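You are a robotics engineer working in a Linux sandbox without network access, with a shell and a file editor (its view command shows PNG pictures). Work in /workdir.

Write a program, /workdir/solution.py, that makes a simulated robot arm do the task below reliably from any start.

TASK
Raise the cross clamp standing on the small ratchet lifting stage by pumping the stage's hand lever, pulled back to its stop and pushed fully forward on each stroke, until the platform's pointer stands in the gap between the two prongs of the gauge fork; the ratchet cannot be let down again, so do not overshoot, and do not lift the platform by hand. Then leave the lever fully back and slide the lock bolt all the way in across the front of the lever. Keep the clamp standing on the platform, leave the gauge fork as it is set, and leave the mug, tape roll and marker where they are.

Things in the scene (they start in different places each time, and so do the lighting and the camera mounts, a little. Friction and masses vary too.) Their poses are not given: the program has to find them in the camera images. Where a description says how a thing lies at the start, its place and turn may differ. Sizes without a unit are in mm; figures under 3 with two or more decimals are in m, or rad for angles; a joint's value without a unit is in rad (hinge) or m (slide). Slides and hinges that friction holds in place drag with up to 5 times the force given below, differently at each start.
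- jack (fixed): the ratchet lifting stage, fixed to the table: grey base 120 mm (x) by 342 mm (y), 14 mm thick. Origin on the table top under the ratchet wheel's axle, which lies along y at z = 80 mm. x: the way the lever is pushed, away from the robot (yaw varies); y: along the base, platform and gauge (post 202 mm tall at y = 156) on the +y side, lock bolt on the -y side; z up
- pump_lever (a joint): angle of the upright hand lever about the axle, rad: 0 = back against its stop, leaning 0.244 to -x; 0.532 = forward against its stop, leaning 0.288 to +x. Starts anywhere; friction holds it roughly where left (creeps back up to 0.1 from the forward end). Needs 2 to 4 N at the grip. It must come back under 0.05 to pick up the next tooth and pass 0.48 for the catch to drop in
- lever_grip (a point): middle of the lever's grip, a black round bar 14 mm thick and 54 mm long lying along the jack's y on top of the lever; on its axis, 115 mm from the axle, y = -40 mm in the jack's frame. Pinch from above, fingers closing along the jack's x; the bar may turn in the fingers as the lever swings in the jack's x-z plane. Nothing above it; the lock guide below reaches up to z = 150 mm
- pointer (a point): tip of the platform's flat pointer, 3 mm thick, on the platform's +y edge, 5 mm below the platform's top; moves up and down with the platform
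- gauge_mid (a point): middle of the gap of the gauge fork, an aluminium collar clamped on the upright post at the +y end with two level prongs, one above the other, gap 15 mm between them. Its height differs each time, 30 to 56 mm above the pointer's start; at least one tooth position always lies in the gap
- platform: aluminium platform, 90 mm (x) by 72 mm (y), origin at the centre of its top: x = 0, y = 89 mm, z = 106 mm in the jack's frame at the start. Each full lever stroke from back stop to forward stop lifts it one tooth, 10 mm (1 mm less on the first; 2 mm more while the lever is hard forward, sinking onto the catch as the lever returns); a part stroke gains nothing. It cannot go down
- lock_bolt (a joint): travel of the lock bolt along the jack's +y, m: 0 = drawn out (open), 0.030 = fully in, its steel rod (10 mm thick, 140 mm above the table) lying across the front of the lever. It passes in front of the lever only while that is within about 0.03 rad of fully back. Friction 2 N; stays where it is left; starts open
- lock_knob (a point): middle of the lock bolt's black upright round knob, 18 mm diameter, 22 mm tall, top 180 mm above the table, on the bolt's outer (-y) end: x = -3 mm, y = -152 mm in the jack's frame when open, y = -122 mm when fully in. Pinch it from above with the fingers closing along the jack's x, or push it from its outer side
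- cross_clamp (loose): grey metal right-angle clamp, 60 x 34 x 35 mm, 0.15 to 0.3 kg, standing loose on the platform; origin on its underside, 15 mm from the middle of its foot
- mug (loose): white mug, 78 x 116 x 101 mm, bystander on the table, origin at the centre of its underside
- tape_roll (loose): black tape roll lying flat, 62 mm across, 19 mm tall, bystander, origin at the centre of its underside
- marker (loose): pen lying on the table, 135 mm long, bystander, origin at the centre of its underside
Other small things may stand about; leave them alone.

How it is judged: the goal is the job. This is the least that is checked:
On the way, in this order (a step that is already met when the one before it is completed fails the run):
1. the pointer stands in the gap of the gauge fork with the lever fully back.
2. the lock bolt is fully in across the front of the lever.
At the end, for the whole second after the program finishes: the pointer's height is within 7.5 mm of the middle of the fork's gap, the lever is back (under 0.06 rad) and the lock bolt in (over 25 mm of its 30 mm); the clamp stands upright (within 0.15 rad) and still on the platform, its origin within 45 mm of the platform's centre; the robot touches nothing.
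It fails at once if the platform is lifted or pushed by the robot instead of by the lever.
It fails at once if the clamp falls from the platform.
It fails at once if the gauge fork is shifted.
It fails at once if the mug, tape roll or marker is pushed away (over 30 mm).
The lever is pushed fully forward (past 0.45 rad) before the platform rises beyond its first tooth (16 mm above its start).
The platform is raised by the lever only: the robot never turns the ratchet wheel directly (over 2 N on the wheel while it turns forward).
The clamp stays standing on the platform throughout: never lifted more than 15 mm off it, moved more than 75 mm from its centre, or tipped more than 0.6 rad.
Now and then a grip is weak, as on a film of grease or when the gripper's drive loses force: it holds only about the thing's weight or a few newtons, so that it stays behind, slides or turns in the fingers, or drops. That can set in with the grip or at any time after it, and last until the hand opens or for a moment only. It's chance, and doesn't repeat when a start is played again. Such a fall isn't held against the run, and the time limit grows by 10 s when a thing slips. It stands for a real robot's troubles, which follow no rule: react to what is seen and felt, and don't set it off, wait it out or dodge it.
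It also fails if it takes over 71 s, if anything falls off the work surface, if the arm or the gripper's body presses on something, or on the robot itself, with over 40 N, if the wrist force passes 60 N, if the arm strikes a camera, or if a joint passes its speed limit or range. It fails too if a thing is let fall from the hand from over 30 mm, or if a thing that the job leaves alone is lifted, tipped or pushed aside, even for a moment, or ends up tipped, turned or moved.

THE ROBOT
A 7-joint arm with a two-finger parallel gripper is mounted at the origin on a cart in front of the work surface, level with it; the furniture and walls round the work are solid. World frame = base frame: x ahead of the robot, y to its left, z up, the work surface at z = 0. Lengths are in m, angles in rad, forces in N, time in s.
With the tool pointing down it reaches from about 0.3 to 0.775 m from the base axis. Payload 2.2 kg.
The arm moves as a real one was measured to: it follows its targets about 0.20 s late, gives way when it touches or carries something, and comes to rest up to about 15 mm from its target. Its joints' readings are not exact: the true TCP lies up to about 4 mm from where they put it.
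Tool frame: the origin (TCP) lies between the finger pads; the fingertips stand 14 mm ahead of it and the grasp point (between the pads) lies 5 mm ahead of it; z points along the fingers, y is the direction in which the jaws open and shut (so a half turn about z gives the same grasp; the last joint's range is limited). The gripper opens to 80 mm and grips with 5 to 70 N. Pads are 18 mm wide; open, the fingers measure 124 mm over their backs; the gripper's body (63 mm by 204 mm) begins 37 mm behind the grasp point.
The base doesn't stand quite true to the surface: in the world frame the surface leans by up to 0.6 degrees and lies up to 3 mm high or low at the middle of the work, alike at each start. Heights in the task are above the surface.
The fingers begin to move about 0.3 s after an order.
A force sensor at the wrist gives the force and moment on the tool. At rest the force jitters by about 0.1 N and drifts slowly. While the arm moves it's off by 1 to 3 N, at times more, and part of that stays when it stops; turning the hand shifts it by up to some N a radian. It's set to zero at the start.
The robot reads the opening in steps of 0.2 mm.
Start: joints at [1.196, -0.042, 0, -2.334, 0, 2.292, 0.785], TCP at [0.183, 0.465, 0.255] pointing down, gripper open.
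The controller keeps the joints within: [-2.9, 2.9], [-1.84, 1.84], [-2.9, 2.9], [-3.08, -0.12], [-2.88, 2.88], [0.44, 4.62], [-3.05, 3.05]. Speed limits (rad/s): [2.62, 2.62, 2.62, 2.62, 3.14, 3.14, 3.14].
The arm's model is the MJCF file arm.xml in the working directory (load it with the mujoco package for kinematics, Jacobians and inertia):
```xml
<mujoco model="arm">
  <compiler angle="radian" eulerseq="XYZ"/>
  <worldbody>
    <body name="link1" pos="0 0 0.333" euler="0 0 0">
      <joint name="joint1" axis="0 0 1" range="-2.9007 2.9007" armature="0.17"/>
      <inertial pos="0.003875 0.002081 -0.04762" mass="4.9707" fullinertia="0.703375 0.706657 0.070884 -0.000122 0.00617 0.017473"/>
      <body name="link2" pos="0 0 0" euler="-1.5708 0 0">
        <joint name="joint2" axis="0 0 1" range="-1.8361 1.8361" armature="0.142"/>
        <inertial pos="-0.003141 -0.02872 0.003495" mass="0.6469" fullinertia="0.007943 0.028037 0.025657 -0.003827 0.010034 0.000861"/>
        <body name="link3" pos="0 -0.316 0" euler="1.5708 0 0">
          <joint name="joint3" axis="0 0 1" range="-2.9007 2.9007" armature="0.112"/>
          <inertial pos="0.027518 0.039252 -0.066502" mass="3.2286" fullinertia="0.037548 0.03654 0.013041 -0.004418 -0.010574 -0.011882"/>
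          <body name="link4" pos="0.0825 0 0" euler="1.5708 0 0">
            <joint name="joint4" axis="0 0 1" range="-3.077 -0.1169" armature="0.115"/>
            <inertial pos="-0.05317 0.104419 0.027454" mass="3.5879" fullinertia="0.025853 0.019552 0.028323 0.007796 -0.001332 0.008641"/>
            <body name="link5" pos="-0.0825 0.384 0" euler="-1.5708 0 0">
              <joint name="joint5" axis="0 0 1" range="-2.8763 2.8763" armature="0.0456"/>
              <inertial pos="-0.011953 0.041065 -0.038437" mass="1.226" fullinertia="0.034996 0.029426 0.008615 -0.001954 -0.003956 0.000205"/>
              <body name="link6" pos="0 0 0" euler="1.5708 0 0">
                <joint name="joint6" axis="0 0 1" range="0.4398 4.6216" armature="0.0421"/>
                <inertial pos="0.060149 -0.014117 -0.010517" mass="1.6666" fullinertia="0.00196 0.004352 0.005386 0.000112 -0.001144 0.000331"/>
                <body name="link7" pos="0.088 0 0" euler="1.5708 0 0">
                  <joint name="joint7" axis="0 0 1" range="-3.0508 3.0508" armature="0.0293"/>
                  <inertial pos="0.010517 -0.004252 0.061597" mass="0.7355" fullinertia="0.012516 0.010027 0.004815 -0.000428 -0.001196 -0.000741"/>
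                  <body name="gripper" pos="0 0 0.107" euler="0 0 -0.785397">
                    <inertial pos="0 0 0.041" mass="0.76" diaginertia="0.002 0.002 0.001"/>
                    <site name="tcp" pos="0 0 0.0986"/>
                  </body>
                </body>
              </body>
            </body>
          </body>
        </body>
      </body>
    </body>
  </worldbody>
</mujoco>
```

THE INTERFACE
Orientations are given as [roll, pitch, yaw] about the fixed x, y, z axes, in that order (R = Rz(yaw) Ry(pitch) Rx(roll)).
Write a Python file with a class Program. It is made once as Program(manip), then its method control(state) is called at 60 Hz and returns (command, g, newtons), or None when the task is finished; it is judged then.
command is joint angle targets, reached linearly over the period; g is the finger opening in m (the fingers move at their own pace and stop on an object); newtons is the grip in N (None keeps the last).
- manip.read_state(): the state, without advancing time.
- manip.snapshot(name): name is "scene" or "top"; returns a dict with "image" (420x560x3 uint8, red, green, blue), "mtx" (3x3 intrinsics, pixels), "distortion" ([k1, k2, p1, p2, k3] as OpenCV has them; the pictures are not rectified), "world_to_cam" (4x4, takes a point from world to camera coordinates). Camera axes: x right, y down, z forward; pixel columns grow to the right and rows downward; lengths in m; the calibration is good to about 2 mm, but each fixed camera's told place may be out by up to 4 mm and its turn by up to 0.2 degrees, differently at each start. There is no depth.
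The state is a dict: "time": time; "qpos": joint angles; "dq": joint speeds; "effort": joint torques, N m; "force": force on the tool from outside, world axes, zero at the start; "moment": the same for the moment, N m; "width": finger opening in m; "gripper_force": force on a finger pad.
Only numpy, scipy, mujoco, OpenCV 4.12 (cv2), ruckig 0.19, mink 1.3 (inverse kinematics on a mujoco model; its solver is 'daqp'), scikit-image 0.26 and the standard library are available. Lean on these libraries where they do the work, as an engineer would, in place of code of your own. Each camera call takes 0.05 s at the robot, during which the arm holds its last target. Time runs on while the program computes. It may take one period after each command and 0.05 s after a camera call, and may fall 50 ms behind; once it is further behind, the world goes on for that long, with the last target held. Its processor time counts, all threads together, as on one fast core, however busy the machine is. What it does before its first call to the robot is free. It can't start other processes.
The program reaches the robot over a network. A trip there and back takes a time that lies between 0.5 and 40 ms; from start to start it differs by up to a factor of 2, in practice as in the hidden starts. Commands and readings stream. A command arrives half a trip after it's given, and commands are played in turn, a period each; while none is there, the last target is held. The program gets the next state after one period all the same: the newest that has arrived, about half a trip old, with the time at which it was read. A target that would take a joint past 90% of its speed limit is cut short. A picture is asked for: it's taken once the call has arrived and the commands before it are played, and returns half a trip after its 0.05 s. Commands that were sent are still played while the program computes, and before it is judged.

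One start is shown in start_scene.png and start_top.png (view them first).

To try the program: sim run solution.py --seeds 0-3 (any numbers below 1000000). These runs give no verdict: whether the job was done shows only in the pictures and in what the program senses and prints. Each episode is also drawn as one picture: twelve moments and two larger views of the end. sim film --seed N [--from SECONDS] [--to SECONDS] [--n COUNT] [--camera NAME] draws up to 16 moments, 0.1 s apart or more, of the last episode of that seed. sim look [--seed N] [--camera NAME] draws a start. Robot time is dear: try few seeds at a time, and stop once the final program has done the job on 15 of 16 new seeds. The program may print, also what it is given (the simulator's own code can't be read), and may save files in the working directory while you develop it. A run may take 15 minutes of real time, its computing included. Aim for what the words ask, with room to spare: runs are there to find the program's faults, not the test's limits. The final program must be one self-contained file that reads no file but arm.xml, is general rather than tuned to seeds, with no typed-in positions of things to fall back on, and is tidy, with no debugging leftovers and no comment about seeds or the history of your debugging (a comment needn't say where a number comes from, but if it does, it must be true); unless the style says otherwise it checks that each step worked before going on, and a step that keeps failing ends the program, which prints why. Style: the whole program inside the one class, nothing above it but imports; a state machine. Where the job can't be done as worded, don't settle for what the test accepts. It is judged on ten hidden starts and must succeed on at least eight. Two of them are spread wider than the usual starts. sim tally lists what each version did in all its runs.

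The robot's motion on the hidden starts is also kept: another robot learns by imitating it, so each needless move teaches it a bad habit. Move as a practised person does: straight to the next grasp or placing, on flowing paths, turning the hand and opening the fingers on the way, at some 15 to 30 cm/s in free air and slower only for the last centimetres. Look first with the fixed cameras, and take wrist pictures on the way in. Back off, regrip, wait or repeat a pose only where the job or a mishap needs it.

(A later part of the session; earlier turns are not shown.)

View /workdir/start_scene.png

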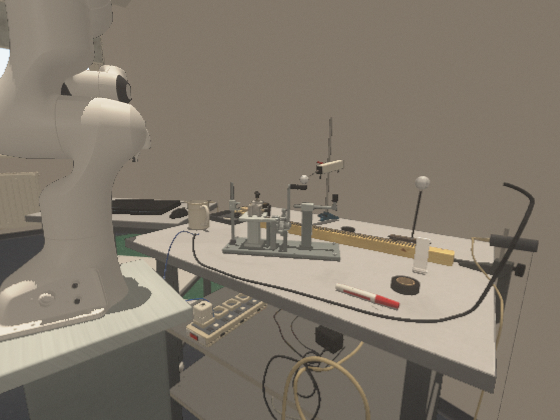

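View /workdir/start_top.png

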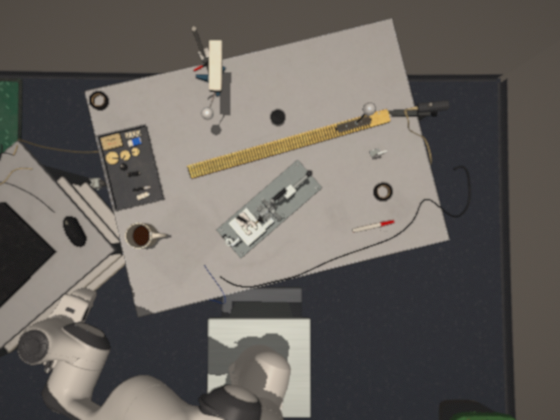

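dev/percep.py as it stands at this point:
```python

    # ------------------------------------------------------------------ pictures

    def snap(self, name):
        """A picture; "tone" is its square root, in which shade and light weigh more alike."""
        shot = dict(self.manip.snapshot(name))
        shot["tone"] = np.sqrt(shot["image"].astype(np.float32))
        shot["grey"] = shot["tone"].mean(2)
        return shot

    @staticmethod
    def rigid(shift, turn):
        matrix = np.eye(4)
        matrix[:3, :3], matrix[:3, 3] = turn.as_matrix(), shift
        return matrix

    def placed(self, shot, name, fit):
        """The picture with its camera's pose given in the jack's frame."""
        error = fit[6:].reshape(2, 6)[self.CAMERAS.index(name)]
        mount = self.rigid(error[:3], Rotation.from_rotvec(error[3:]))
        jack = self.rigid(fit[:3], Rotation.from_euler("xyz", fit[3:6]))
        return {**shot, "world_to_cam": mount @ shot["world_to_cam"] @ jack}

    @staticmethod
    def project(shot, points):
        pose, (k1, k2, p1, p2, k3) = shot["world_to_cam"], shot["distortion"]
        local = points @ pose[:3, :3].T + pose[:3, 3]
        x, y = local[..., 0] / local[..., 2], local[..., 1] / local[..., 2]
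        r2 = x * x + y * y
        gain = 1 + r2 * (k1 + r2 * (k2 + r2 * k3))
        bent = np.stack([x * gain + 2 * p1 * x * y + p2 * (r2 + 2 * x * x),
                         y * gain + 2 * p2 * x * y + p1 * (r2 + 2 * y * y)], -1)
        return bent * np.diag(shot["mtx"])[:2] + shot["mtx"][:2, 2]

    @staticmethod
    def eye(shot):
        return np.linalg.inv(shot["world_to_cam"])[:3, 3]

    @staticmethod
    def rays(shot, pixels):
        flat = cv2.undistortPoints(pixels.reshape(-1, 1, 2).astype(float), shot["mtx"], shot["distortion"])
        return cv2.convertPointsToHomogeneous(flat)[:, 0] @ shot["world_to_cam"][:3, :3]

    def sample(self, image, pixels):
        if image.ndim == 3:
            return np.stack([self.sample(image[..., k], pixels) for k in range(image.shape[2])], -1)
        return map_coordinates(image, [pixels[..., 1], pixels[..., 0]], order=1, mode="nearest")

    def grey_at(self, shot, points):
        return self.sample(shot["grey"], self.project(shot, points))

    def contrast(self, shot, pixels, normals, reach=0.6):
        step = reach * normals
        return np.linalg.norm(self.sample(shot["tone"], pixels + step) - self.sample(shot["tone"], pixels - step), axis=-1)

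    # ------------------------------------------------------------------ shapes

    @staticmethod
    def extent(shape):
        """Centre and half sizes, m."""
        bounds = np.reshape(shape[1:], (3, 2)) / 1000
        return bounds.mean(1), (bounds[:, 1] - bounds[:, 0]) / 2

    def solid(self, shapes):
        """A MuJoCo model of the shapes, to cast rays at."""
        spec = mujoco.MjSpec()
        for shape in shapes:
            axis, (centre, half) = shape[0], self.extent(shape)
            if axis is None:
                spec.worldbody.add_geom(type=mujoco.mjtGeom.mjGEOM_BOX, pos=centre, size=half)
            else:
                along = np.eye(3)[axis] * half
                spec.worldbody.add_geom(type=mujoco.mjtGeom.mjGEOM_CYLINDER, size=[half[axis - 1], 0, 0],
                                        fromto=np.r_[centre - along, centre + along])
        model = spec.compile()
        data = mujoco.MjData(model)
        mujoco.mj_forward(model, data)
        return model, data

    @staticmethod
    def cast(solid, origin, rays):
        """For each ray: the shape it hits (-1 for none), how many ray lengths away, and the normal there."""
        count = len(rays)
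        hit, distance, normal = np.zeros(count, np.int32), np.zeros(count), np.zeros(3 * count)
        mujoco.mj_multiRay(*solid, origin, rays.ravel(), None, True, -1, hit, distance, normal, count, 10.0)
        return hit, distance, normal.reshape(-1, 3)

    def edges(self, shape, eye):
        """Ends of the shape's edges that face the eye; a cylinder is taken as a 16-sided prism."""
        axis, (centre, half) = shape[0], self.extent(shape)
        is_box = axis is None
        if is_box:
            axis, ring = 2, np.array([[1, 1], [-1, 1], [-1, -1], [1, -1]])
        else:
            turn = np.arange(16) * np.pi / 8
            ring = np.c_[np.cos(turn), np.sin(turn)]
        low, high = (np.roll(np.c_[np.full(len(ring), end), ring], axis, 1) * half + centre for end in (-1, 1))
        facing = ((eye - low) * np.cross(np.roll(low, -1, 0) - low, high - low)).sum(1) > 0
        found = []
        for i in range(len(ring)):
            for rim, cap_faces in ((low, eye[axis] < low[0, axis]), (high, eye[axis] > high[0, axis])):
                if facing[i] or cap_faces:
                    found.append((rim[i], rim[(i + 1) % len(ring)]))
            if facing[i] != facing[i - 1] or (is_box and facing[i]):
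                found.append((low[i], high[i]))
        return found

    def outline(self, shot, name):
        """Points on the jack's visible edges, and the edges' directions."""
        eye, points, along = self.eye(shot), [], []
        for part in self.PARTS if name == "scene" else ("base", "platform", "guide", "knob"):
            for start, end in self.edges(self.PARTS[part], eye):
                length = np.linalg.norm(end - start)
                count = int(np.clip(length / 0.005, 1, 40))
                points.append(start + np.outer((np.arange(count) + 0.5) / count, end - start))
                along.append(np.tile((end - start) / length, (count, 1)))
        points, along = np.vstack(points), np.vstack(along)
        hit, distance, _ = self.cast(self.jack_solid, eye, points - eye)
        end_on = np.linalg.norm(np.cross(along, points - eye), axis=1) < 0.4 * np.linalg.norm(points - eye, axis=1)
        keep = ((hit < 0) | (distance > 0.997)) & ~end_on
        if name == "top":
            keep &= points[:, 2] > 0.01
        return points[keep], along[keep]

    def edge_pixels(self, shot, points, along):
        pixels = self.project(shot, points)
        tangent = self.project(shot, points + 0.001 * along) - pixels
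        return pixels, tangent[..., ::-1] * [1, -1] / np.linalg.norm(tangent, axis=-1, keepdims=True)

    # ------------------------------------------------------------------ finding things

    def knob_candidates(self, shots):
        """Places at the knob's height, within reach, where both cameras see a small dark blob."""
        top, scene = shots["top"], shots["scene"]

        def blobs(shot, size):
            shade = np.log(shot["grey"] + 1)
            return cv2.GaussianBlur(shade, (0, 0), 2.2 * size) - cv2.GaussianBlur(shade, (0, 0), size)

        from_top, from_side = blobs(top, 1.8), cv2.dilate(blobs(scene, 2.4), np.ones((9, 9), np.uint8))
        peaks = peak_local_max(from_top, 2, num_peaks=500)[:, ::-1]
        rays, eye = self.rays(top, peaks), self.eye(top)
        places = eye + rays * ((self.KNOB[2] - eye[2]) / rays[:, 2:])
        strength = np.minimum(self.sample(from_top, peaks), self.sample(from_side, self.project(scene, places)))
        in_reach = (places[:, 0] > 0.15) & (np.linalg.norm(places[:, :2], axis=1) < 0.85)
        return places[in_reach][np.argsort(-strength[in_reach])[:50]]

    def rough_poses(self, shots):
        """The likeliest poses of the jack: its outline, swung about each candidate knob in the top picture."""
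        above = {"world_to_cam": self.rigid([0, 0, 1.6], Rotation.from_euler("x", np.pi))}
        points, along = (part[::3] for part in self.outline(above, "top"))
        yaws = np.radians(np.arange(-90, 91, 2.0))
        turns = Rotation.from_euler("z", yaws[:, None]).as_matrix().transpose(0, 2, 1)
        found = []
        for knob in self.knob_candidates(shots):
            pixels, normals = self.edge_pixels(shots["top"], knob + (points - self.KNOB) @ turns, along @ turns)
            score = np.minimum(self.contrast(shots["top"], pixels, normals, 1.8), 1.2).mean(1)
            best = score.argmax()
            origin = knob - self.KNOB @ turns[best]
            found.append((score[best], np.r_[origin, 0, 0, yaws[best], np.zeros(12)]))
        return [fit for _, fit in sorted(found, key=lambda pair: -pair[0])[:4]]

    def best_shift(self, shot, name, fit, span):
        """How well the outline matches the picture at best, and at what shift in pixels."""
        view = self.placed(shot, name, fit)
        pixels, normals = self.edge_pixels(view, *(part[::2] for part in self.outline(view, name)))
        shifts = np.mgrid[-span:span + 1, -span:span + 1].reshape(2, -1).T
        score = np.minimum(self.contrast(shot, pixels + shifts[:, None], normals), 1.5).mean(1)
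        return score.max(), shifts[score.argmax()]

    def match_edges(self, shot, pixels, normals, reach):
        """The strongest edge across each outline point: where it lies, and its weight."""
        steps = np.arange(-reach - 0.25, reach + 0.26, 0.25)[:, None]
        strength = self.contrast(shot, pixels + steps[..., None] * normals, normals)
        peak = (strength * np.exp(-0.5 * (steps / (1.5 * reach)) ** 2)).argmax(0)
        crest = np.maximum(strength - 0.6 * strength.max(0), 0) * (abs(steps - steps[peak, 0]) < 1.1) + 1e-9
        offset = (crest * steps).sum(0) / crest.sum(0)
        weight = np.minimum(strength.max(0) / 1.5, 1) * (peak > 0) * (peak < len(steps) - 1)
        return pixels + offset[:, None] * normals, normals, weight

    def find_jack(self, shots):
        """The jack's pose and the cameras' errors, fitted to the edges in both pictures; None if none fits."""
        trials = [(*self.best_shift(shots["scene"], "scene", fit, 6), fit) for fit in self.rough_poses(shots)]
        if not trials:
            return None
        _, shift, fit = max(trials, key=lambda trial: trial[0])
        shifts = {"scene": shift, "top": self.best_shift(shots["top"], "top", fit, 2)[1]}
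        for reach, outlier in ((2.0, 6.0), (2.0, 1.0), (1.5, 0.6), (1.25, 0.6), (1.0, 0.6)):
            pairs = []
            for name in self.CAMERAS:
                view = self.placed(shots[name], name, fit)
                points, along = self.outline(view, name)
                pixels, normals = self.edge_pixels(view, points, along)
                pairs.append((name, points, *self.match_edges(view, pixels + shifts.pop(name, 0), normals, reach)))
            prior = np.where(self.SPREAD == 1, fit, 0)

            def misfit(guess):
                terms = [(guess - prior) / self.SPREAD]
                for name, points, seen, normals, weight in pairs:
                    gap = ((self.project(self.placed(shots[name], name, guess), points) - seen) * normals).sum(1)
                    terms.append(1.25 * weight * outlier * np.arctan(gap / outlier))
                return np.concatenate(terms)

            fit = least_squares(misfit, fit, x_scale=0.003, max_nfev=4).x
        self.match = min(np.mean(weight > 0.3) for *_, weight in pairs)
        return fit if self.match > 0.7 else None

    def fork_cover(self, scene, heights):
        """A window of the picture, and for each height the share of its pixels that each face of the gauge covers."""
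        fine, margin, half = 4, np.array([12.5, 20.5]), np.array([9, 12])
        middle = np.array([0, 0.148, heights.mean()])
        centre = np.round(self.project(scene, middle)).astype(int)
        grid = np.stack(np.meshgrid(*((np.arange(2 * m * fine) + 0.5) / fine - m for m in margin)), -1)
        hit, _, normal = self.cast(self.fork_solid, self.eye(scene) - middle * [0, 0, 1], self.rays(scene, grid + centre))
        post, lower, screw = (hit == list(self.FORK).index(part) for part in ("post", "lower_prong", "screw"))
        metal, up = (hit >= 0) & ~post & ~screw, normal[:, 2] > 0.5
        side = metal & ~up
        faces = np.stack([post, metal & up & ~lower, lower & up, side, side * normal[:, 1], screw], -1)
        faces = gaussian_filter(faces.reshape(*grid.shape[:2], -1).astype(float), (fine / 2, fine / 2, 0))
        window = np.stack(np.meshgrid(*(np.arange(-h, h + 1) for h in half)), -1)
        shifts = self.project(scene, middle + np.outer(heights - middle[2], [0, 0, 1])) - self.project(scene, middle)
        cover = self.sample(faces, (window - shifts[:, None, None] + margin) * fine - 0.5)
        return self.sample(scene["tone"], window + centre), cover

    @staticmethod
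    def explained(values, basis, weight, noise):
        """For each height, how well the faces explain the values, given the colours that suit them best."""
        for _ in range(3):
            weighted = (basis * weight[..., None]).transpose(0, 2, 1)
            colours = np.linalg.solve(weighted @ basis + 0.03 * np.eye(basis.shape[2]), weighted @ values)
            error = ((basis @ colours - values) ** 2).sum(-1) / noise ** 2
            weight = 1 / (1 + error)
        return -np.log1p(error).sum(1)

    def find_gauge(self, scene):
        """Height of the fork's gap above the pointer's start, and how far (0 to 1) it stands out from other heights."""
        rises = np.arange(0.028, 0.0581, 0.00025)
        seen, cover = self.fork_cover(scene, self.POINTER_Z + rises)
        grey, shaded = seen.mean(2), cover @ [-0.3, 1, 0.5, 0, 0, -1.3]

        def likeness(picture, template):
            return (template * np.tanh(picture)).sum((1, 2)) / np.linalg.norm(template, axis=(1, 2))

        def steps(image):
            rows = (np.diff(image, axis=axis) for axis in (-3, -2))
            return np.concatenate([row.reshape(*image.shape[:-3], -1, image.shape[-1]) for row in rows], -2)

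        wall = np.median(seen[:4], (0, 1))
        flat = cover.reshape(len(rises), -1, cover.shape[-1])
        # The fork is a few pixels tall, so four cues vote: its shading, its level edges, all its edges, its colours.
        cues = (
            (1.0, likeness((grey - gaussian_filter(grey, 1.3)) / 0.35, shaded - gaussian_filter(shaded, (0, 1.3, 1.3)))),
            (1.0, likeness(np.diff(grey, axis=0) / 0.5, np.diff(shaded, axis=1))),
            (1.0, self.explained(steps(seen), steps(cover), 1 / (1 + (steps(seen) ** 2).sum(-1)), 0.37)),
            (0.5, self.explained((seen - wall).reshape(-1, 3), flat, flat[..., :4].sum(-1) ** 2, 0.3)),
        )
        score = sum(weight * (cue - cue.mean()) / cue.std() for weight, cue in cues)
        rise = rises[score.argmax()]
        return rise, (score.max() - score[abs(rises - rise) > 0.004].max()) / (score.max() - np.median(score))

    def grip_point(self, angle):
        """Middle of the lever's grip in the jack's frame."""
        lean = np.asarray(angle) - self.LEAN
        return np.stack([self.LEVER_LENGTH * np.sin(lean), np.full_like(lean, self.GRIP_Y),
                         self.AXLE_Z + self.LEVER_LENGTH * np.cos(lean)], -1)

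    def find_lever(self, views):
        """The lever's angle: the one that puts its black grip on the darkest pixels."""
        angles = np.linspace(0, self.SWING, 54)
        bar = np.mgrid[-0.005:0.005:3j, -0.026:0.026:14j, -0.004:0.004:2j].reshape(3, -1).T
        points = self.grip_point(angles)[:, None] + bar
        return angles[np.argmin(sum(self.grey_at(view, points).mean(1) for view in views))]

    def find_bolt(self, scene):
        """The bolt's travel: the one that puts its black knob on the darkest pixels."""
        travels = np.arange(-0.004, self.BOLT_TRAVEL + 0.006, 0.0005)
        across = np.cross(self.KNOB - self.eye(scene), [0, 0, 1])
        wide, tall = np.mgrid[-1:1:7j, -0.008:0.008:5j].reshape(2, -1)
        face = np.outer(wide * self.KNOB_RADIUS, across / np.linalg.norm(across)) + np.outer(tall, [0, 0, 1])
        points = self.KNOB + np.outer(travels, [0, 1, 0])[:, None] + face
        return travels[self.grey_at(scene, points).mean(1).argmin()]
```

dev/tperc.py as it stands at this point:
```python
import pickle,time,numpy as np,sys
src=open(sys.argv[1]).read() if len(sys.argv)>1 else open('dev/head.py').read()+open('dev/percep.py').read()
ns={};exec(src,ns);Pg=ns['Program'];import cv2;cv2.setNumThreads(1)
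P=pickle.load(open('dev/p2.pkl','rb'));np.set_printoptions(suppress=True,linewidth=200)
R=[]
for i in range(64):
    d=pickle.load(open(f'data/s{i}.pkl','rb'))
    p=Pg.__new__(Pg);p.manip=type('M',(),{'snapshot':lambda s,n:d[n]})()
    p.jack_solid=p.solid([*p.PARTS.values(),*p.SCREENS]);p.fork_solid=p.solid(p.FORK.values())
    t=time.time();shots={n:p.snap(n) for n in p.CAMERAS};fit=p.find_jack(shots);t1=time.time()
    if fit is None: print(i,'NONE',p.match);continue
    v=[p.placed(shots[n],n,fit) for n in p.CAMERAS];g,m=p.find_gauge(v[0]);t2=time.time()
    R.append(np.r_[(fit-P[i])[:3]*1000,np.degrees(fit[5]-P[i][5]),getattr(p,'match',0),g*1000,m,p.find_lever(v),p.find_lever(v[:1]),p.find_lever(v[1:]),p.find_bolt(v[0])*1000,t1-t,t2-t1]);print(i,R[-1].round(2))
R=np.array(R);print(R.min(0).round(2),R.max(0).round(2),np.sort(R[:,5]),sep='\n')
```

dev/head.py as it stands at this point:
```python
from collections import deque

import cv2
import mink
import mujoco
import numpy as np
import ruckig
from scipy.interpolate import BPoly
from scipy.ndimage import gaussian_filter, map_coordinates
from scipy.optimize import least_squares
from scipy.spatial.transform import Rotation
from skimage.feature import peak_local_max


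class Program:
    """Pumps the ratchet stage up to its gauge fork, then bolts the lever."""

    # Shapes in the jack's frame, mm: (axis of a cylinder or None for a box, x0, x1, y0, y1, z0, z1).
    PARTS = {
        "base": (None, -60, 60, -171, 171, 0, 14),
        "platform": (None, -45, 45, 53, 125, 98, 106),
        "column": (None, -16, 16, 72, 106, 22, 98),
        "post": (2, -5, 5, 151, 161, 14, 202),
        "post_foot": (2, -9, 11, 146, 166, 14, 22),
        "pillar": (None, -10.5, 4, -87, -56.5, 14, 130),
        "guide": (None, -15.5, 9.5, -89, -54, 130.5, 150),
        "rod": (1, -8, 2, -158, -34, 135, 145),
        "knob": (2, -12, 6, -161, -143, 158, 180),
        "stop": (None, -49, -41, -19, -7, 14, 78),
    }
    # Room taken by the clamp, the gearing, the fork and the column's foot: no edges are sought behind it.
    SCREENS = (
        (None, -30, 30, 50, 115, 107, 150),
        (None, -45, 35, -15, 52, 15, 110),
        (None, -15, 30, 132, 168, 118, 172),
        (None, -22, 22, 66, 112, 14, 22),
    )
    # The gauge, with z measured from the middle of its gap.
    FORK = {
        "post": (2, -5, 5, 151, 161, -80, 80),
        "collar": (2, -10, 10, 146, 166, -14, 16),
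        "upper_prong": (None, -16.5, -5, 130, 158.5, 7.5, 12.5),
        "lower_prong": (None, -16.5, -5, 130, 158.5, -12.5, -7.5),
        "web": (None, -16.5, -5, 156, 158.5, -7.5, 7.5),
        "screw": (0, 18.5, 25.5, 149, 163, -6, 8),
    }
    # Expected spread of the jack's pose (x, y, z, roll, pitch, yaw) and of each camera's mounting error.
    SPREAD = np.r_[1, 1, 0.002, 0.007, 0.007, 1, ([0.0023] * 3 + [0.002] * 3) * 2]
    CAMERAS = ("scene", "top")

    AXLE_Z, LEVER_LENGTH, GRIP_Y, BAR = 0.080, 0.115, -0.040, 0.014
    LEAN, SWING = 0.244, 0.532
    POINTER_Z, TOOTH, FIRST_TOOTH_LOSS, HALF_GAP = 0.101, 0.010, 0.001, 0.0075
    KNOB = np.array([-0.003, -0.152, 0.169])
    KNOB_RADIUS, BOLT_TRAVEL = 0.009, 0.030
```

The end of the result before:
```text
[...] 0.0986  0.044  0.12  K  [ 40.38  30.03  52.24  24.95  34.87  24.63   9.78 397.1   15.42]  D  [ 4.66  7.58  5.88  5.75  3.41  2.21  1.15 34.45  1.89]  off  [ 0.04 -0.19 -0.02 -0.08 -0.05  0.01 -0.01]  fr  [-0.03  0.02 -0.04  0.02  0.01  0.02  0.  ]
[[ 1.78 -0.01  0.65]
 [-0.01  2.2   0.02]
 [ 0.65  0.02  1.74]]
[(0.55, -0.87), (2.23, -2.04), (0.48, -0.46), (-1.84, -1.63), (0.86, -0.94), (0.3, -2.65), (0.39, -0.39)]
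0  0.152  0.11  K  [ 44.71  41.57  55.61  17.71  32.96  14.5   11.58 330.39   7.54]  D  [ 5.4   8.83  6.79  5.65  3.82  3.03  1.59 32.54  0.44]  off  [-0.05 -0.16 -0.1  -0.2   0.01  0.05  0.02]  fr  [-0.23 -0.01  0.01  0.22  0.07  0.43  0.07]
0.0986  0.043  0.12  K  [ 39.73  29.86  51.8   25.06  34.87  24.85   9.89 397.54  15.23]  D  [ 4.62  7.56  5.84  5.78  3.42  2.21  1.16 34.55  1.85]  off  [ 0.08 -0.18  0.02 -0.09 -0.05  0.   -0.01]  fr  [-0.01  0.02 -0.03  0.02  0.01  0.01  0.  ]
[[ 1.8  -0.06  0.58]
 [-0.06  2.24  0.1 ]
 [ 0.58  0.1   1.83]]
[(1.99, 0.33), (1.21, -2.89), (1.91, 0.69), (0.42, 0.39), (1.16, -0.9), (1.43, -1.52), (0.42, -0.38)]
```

```bash
cd /workdir; export OMP_NUM_THREADS=1 OPENBLAS_NUM_THREADS=1
cat >> dev/head.py <<'E'

    # The arm's servo: springs at the joints and at the flange, dry friction, and its lag in periods.
    JOINT_SPRINGS = np.diag([40.0, 30, 50, 25, 35, 25, 10])
    FLANGE_SPRINGS = np.diag([400.0] * 3 + [15.0] * 3)
    JOINT_FRICTION = np.array([0.6, 1.5, 0.45, 0.5, 0.7, 1.0, 0.3])
    PERIOD, LAG = 1 / 60, 14
    GAIN, BIAS_GAIN = 300.0, 1500.0  # N/m, N/(m s)

    GRIP_FORCE, OPEN, NEARLY_SHUT = 18.0, 0.046, 0.006
    ABOVE_BAR = 0.003  # TCP over the bar's axis
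    FINGER_HALF_WIDTH, FINGERTIP = 0.010, 0.014
    STROKE_SPEED, TOUCH_SPEED, STROKE_ACCEL = 0.10, 0.025, 0.4
    BUMP_FORCE, STALL_FORCE = 15.0, 27.0
    STATE_TIMEOUT, TRIES = 8.0, 3
    X, Y, Z = 0, 1, 2

    def __init__(self, manip):
        cv2.setNumThreads(1)
        self.manip = manip
        self.jack_solid = self.solid([*self.PARTS.values(), *self.SCREENS])
        self.fork_solid = self.solid(self.FORK.values())
        self.model = mujoco.MjModel.from_xml_path("arm.xml")
        self.data = mujoco.MjData(self.model)
        self.wanted = mink.Configuration(self.model)
        self.hand_task = mink.FrameTask("tcp", "site", position_cost=1.0, orientation_cost=0.5)
        self.elbow_task = mink.PostureTask(self.model, cost=[0.002, 0.002, 0.02, 0.002, 0.002, 0.002, 0.002])
        self.limits = [mink.ConfigurationLimit(self.model, min_distance_from_limits=0.08)]

        # state: (called on entry, called each period; the latter returns the next state, or None to stay)
        self.states = {
            "look": (None, self.look),
            "reach": (self.begin_reach, self.reach),
            "grip": (self.begin_grip, self.grip),
            "stroke": (self.begin_stroke, self.stroke),
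            "check_height": (None, self.check_height),
            "regrip": (self.begin_opening, self.regrip),
            "release": (self.begin_opening, self.release),
            "go_behind_knob": (self.begin_go_behind_knob, self.go_behind_knob),
            "push_bolt": (self.begin_push_bolt, self.push_bolt),
            "leave": (self.begin_leave, self.leave),
            "check_bolt": (None, self.check_bolt),
            "let_go": (self.begin_opening, self.let_go),
            "withdraw": (self.begin_withdraw, self.withdraw),
        }
        self.state, self.ticks = "look", 0
        self.setbacks = Counter()

        self.fit = None                 # the jack's pose and the cameras' errors
        self.tooth = 0                  # teeth gained so far
        self.direction = -1             # of the stroke: -1 back, +1 forward
        self.last_stop = None           # the lever's stop felt last in this grip
        self.felt_shift = np.zeros(3)   # where the arm feels the jack, less where the cameras see it
        self.drag = {-1: 4.0, 1: 5.0}   # the lever's resistance either way, N
        self.opening = 0.08
        self.in_contact = False
        self.tare, self.bias, self.push = np.zeros(3), np.zeros(3), np.zeros(3)
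        self.deflection = np.zeros(7)
        self.recent = deque(maxlen=6)

    # ------------------------------------------------------------------ the state machine

    def control(self, state):
        self.reading = state
        if self.fit is not None:
            self.sense()
        self.ticks += 1
        following = self.states[self.state][1]()
        if following is None and self.ticks * self.PERIOD > self.STATE_TIMEOUT:
            following = self.give_up(f"step '{self.state}' did not finish in time")
        if following == "end":
            return None
        if following is not None:
            self.state, self.ticks = following, 0
            if self.states[following][0] is not None:
                self.states[following][0]()
        return state["qpos"] if self.fit is None else self.servo(), self.opening, self.GRIP_FORCE

    @staticmethod
    def give_up(why):
        print(f"Stopped: {why}.")
        return "end"

    def retry(self, trouble, state):
        """Go on in the given state, unless this trouble keeps coming back."""
        self.setbacks[trouble] += 1
        if self.setbacks[trouble] > self.TRIES:
            return self.give_up(f"{trouble}, {self.setbacks[trouble]} times")
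        print(f"{self.reading['time']:.1f} s: {trouble}; trying again.")
        return state

    def look(self):
        """Find the jack, the lever and the gauge, and choose the tooth that lies nearest the gap's middle."""
        shots = {name: self.snap(name) for name in self.CAMERAS}
        fit = self.find_jack(shots)
        if fit is None:
            return self.retry("the jack was not found", "look")
        views = [self.placed(shots[name], name, fit) for name in self.CAMERAS]
        self.gauge, clarity = self.find_gauge(views[0])
        if clarity < 0.1:
            return self.retry("the gauge fork could not be read", "look")
        self.goal_tooth = round((self.gauge + self.FIRST_TOOTH_LOSS) / self.TOOTH)
        self.bar = self.grip_point(self.find_lever(views))
        self.fit, self.first_view = fit, views[0]
        print(f"The gap is {1000 * self.gauge:.1f} mm above the pointer: {self.goal_tooth} strokes.")

        self.jack_turn = Rotation.from_euler("xyz", fit[3:6])
        self.wanted.update(self.reading["qpos"])
        self.elbow_task.set_target(self.reading["qpos"])
        self.sense()
        self.target, self.attitude = self.tcp.copy(), self.hand_turn
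        self.past_targets = deque([self.target.copy()] * self.LAG, maxlen=self.LAG)
        self.lookout = self.target.copy()
        return "reach"

    def begin_reach(self):
        """One sweep over the jack that comes down on the grip, with the jaws along the jack's x."""
        self.opening = self.OPEN
        goal = self.bar + self.felt_shift + [0, 0, self.ABOVE_BAR]
        over = goal + [0, 0, 0.11]
        jaws_along_x = [Rotation.from_matrix([[0, way, 0], [way, 0, 0], [0, 0, -1]]) for way in (1, -1)]
        attitude = min(jaws_along_x, key=lambda turn: (turn * self.attitude.inv()).magnitude())
        self.plan([(self.target + over) / 2, over, goal], 0.28, 0.4, attitude)

    def reach(self):
        sent = self.follow()
        if self.bumped():
            return self.retry("the hand bumped on its way to the lever", "withdraw")
        miss = self.tcp - self.path_end
        if sent and np.all(abs(miss) < [0.008, 0.006, 0.008]):
            return "grip"

    def begin_grip(self):
        self.opening = 0.0

    def grip(self):
        width = self.reading["width"]
        if width > self.BAR + 0.008:
            self.tare += 0.2 * self.force
        if self.ticks * self.PERIOD < 0.35:
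            return None
        if width < self.BAR - 0.005:
            return self.retry("the fingers closed on nothing", "let_go")
        if abs(width - self.BAR) < 0.002 and self.reading["gripper_force"] > 1.0:
            self.held_width, self.in_contact = width, True
            self.speed = 0.0
            return "stroke"
        if self.ticks * self.PERIOD > 2.0:
            return self.retry("the fingers did not close on the grip", "let_go")

    def begin_stroke(self):
        self.resistance = self.drag[self.direction]

    def stroke(self):
        """Swing the lever along its arc until its stop is felt."""
        way, gape = self.direction, self.reading["width"] - self.held_width
        bar_x = self.tcp[self.X] - way * max(gape, 0) / 2 - self.felt_shift[self.X]
        self.bar = self.grip_over(bar_x)
        if gape < -0.005:
            return self.retry("the grip slid out of the fingers", "let_go")
        if gape > 0.004:
            return self.retry("the fingers gave way", "regrip")

        stop_x = self.grip_point(self.SWING if way > 0 else 0.0)[self.X]
        near = 0.010 if self.last_stop is None else 0.003
        stopped = self.slide(self.X, way, stop_x + self.felt_shift[self.X], near, self.drag[way])
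        self.target[self.Z] = self.grip_over(self.target[self.X] - self.felt_shift[self.X])[self.Z] + self.ABOVE_BAR
        # The turning bar rolls the fingers up and off itself, so the hand bears down as it rises.
        risen = self.tcp[self.Z] - self.bar[self.Z] - self.ABOVE_BAR
        self.push[self.Z] = -np.clip(1500 * (risen + 0.002), 0, 14)
        if not stopped:
            return None
        self.drag[way] = np.clip(self.resistance, 2, 18)
        self.felt_shift[self.X] += bar_x - stop_x
        self.last_stop = way
        if way < 0 and self.pumped:
            return "check_height"
        self.pumped, self.direction = way > 0, -way
        return "stroke"

    def check_height(self):
        """With the lever back, see which tooth the platform rests on."""
        lift = self.find_lift(self.view("scene"))
        tooth = round((lift + self.FIRST_TOOTH_LOSS) / self.TOOTH)
        gained, self.tooth, self.pumped = tooth > self.tooth, tooth, False
        print(f"{self.reading['time']:.1f} s: the platform is up {1000 * lift:.1f} mm, tooth {tooth}.")
        if tooth >= self.goal_tooth:
            return "release"
        self.direction = 1
        return "stroke" if gained else self.retry("a stroke did not lift the platform", "stroke")

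    def begin_opening(self):
        self.opening, self.in_contact = self.OPEN, True
        self.rest = self.bar + self.felt_shift + [0, 0, self.ABOVE_BAR]

    def opened(self):
        """Take the load off the arm while the fingers open; True once they are clear of the bar."""
        self.push[:] = 0
        self.target += 0.2 * (self.rest - self.target)
        clear = self.ticks * self.PERIOD > 0.35 and self.reading["width"] > self.BAR + 0.012
        self.in_contact = not clear
        return clear

    def regrip(self):
        if self.opened() and self.reading["gripper_force"] < 1.0:
            return "grip"

    def release(self):
        if self.opened():
            return "go_behind_knob"

    def begin_go_behind_knob(self):
        """Off the grip's free end, over the knob and down on its outer side."""
        self.knob_touch = self.KNOB + self.felt_shift + [0, -self.KNOB_RADIUS - self.FINGER_HALF_WIDTH, 0.006]
        goal = self.knob_touch + [0, -0.012, 0]
        self.plan([self.target + [0, -0.03, 0.03], goal + [0, 0.01, 0.05], goal + [0, -0.012, 0.045], goal], 0.2, 0.35)

    def go_behind_knob(self):
        sent = self.follow()
        if self.tcp[self.Y] < self.GRIP_Y - 0.02:
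            self.opening = self.NEARLY_SHUT
        if self.bumped():
            return self.retry("the hand bumped on its way to the knob", "withdraw")
        if sent and np.all(abs(self.tcp - self.path_end) < [0.004, 0.010, 0.006]):
            return "push_bolt"

    def begin_push_bolt(self):
        self.tare += self.force
        self.speed, self.resistance, self.in_contact = 0.0, 4.0, True

    def push_bolt(self):
        if self.slide(self.Y, 1, self.knob_touch[self.Y] + self.BOLT_TRAVEL, 0.008, 2.0, 0.06):
            return "leave"

    def begin_leave(self):
        self.push[:] = 0
        off = self.tcp + [0, -0.012, 0]
        self.plan([off, off + [0, 0, 0.01], off + [0, 0, 0.055]], 0.2, 0.5)

    def leave(self):
        if self.follow() and self.tcp[self.Z] - self.FINGERTIP > self.KNOB[self.Z] + 0.03:
            self.in_contact = False
            return "check_bolt"

    def check_bolt(self):
        travel = self.find_bolt(self.view("scene")) - self.find_bolt(self.first_view)
        if travel < self.BOLT_TRAVEL - 0.006:
            return self.retry(f"the bolt is not fully in", "withdraw")
        print(f"Done: tooth {self.tooth}, lever back, bolt in {1000 * travel:.0f} mm.")
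        return "end"

    def let_go(self):
        if self.opened():
            return "withdraw"

    def begin_withdraw(self):
        """Up and back to where the arm hides nothing from the cameras."""
        self.push[:], self.in_contact = 0, False
        over = self.target + [0, 0, 0.14]
        self.plan([over, (over + self.lookout) / 2, self.lookout], 0.28, 0.4)

    def withdraw(self):
        if not self.follow() or np.linalg.norm(self.tcp - self.path_end) > 0.02:
            return None
        self.bar = self.grip_point(self.find_lever([self.view(name) for name in self.CAMERAS]))
        self.direction, self.last_stop, self.pumped = -1, None, self.pumped or self.direction > 0 or self.tooth >= self.goal_tooth
        return "reach"

    # ------------------------------------------------------------------ moving, in the jack's frame

    def sense(self):
        self.data.qpos[:] = self.reading["qpos"]
        mujoco.mj_kinematics(self.model, self.data)
        site, to_jack = self.data.site("tcp"), self.jack_turn.inv()
        self.tcp = to_jack.apply(site.xpos - self.fit[:3])
        self.hand_turn = to_jack * Rotation.from_matrix(site.xmat.reshape(3, 3))
        self.force = to_jack.apply(self.reading["force"]) - self.tare
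        self.recent.append(self.tcp)

    def bumped(self):
        return np.linalg.norm(self.force) > self.BUMP_FORCE

    def plan(self, corners, speed, accel, attitude=None):
        """A Bezier curve from the present target, timed by Ruckig; the hand turns on the first three quarters."""
        curve = BPoly(np.array([self.target, *corners])[:, None], [0, 1])
        points = curve(np.linspace(0, 1, 400))
        lengths = np.r_[0, np.cumsum(np.linalg.norm(np.diff(points, axis=0), axis=1))]
        request = ruckig.InputParameter(1)
        request.target_position = [lengths[-1]]
        request.max_velocity, request.max_acceleration, request.max_jerk = [speed], [accel], [5 * accel]
        timing = ruckig.Trajectory(1)
        ruckig.Ruckig(1).calculate(request, timing)
        covered = np.array([timing.at_time(t)[0][0] for t in np.arange(0, timing.duration + self.PERIOD, self.PERIOD)])
        share = np.minimum(covered / (0.75 * lengths[-1]), 1)
        turn = np.zeros(3) if attitude is None else (attitude * self.attitude.inv()).as_rotvec()
        turns = Rotation.from_rotvec(np.outer(share ** 2 * (3 - 2 * share), turn)) * self.attitude
        self.path = np.stack([np.interp(covered, lengths, axis) for axis in points.T], -1), turns
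        self.path_end = points[-1]

    def follow(self):
        """Take the path's next step; True once it has all been sent."""
        points, turns = self.path
        step = min(self.ticks, len(points) - 1)
        self.target, self.attitude = points[step].copy(), turns[step]
        return step == len(points) - 1

    def slide(self, axis, way, end, near, drag, top_speed=STROKE_SPEED):
        """Drive along an axis, slowing for a stop expected at `end`; True once the hand stands against it.

        Within `near` of the end, standing still under more than the running resistance is the stop;
        further off, only the full stall force is.
        """
        room = max(way * (end - self.target[axis]) - 0.003, 0)
        speed = min(np.sqrt(self.TOUCH_SPEED ** 2 + self.STROKE_ACCEL * room), top_speed)
        change = self.STROKE_ACCEL * self.PERIOD
        self.speed += np.clip(way * speed - self.speed, -change, change)
        self.target[axis] += self.speed * self.PERIOD
        self.push[axis] = way * drag

        against, to_go = -way * self.force[axis], way * (end - self.tcp[axis])
        progress = way * (self.recent[-1][axis] - self.recent[0][axis])
        if progress > 0.002 and to_go > near:
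            self.resistance += 0.1 * (against - self.resistance)
        enough = self.resistance + (6.0 if near > 0.005 else 2.0) if to_go < near else self.STALL_FORCE
        return abs(progress) < 0.0004 and against > min(enough, self.STALL_FORCE)

    def servo(self):
        """Joint targets: the wanted pose, plus the stretch of the arm's springs that gives the wanted force."""
        error = self.past_targets[0] - self.tcp
        self.past_targets.append(self.target.copy())
        if not self.in_contact:
            self.bias = np.clip(self.bias + self.BIAS_GAIN * self.PERIOD * error, -12, 12)
        force = self.jack_turn.apply(self.bias + self.GAIN * error + self.push)

        before = self.wanted.q
        self.hand_task.set_target(mink.SE3.from_matrix(
            self.rigid(self.fit[:3] + self.jack_turn.apply(self.target), self.jack_turn * self.attitude)))
        step = mink.solve_ik(self.wanted, [self.hand_task, self.elbow_task], 1.0, "daqp", 1e-6, limits=self.limits)
        self.wanted.integrate_inplace(step, 1.0)
        speeds = (self.wanted.q - before) / self.PERIOD

        at_tcp, at_flange = np.zeros((3, 7)), np.zeros((6, 7))
        mujoco.mj_jacSite(self.model, self.wanted.data, at_tcp, None, self.model.site("tcp").id)
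        mujoco.mj_jacBody(self.model, self.wanted.data, at_flange[:3], at_flange[3:], self.model.body("gripper").id)
        springs = self.JOINT_SPRINGS + at_flange.T @ self.FLANGE_SPRINGS @ at_flange
        torque = at_tcp.T @ force + self.JOINT_FRICTION * np.tanh(speeds / 0.03)
        self.deflection += 0.25 * (np.linalg.solve(springs, torque) - self.deflection)
        return self.wanted.q + self.deflection
E
sed -i 's/from collections import deque/from collections import Counter, deque/; s/        self.tooth = 0                  # teeth gained so far/&\n        self.pumped = False             # the lever has gone forward since the height was last checked/' dev/head.py
python - <<'E'
s=open('dev/percep.py').read()
s=s.replace('''    @staticmethod
    def project(''','''    def view(self, name):
        return self.placed(self.snap(name), name, self.fit)

    @staticmethod
    def project(''')
s=s.replace('''    def find_lever(''','''    def grip_over(self, x):
        """The point of the grip's arc at the given x, or the arc's nearer end."""
        lean = np.arcsin(np.clip(x / self.LEVER_LENGTH, -1, 1))
        return self.grip_point(np.clip(lean + self.LEAN, 0, self.SWING))

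    def find_lever(''')
s=s.replace('''    def find_bolt(''','''    def lift_scores(self, scene, lifts):
        """How like their first picture the platform's front edge and the clamp look when raised by each lift."""
        patches = (np.mgrid[-0.045:-0.045:1j, 0.053:0.125:24j, 0.094:0.112:9j],
                   np.mgrid[0:0:1j, 0.062:0.116:18j, 0.108:0.184:30j])

        def slopes(view, points):
            grey = self.grey_at(view, points[..., 0, :, :, :])
            return np.tanh(np.stack(np.gradient(grey, axis=(-2, -1)), -1) / 0.3)

        score = 0
        for patch in patches:
            points = np.moveaxis(patch, 0, -1)
            first = slopes(self.first_view, points)
            now = slopes(scene, points + np.outer(lifts, [0, 0, 1])[:, None, None, None])
            score += (first * now).sum((1, 2, 3)) / np.sqrt((first ** 2).sum() * (now ** 2).sum((1, 2, 3)))
        return score / len(patches)

    def find_lift(self, scene):
        """How far the platform has risen: to the tooth it was last seen on, or to the next."""
        lifts = self.tooth * self.TOOTH + np.arange(-0.004, 0.0125, 0.0005)
        return lifts[self.lift_scores(scene, lifts).argmax()]

    def find_bolt(''')
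open('dev/percep.py','w').write(s)
E
cat dev/head.py dev/percep.py > solution.py
cat > dev/wrap.py <<'E'


_Base = Program
class Program(_Base):
    def __init__(s, m):
        s.log=[];s.pics=[];super().__init__(m)
    def snap(s,n):
        p=super().snap(n);s.pics.append({**{k:v for k,v in p.items() if k not in('tone','grey')},'name':n,'state':s.state,'tooth':s.tooth});return p
    def control(s,st):
        r=super().control(st)
        if s.fit is not None:
            W=lambda p:s.fit[:3]+s.jack_turn.apply(p)
            s.log.append(dict(st,cmd=None if r is None else r[0],ref=W(s.target),p=W(s.tcp),tag=s.state+('+' if s.direction>0 else '-')*(s.state=='stroke'),shift=s.felt_shift.copy(),push=s.push.copy(),bias=s.bias.copy()))
        if r is None:
            import pickle;k=int(abs(s.pics[0]['world_to_cam'][0,3])*1e8);print('key',k,'drag',s.drag,'shift',s.felt_shift[0].round(4))
            pickle.dump((s.log,s.fit,s.pics),open(f'data/k{k}.pkl','wb'))
        return r
E
cat > dev/go.sh <<'E'
cd /workdir; cat solution.py dev/wrap.py $2 > dev/run.py; sim run dev/run.py --seeds $1 > dev/run.log; cat dev/run.log
python - <<'P'
import re,os
for b in open('dev/run.log').read().split('seed ')[1:]:
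    m=re.match(r'(\d+):.*?key (\d+)',b,re.S)
    if m: os.rename(f'data/k{m[2]}.pkl',f'data/r{m[1]}.pkl')
P
E
bash dev/go.sh 0-1; python dev/plot.py 0 99 data/r0.pkl data/r1.pkl
```

View /workdir/pics/z.png

```text
seed 0: ran (20.49 s, 0.3 s of it while the program computed)
  peaks (forces smoothed over 0.04 s; joint_speed as a share of its limit): {'wrist_N': 15.5, 'joint_speed': 0.38}
  printed:
    The gap is 33.5 mm above the pointer: 3 strokes.
    8.1 s: the platform is up 9.5 mm, tooth 1.
    11.0 s: the platform is up 20.0 mm, tooth 2.
    13.9 s: the platform is up 29.5 mm, tooth 3.
    Done: tooth 3, lever back, bolt in 27 mm.
    key 39427789 drag {-1: np.float64(4.35441723204236), 1: np.float64(4.279506201805196)} shift -0.0022
seed 1: ran (23.07 s, 0.3 s of it while the program computed)
  peaks (forces smoothed over 0.04 s; joint_speed as a share of its limit): {'wrist_N': 15.13, 'joint_speed': 0.4}
  printed:
    The gap is 43.0 mm above the pointer: 4 strokes.
    8.2 s: the platform is up 9.5 mm, tooth 1.
    11.1 s: the platform is up 19.5 mm, tooth 2.
    14.1 s: the platform is up 29.5 mm, tooth 3.
    17.0 s: the platform is up 39.5 mm, tooth 4.
    Done: tooth 4, lever back, bolt in 25 mm.
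    key 40551016 drag {-1: np.float64(4.570918690062973), 1: np.float64(2.7797898873748568)} shift -0.0029
seed 0 drawn, picture: /workdir/pics/film_70_0.png
seed 1 drawn, picture: /workdir/pics/film_70_1.png
2 run
```

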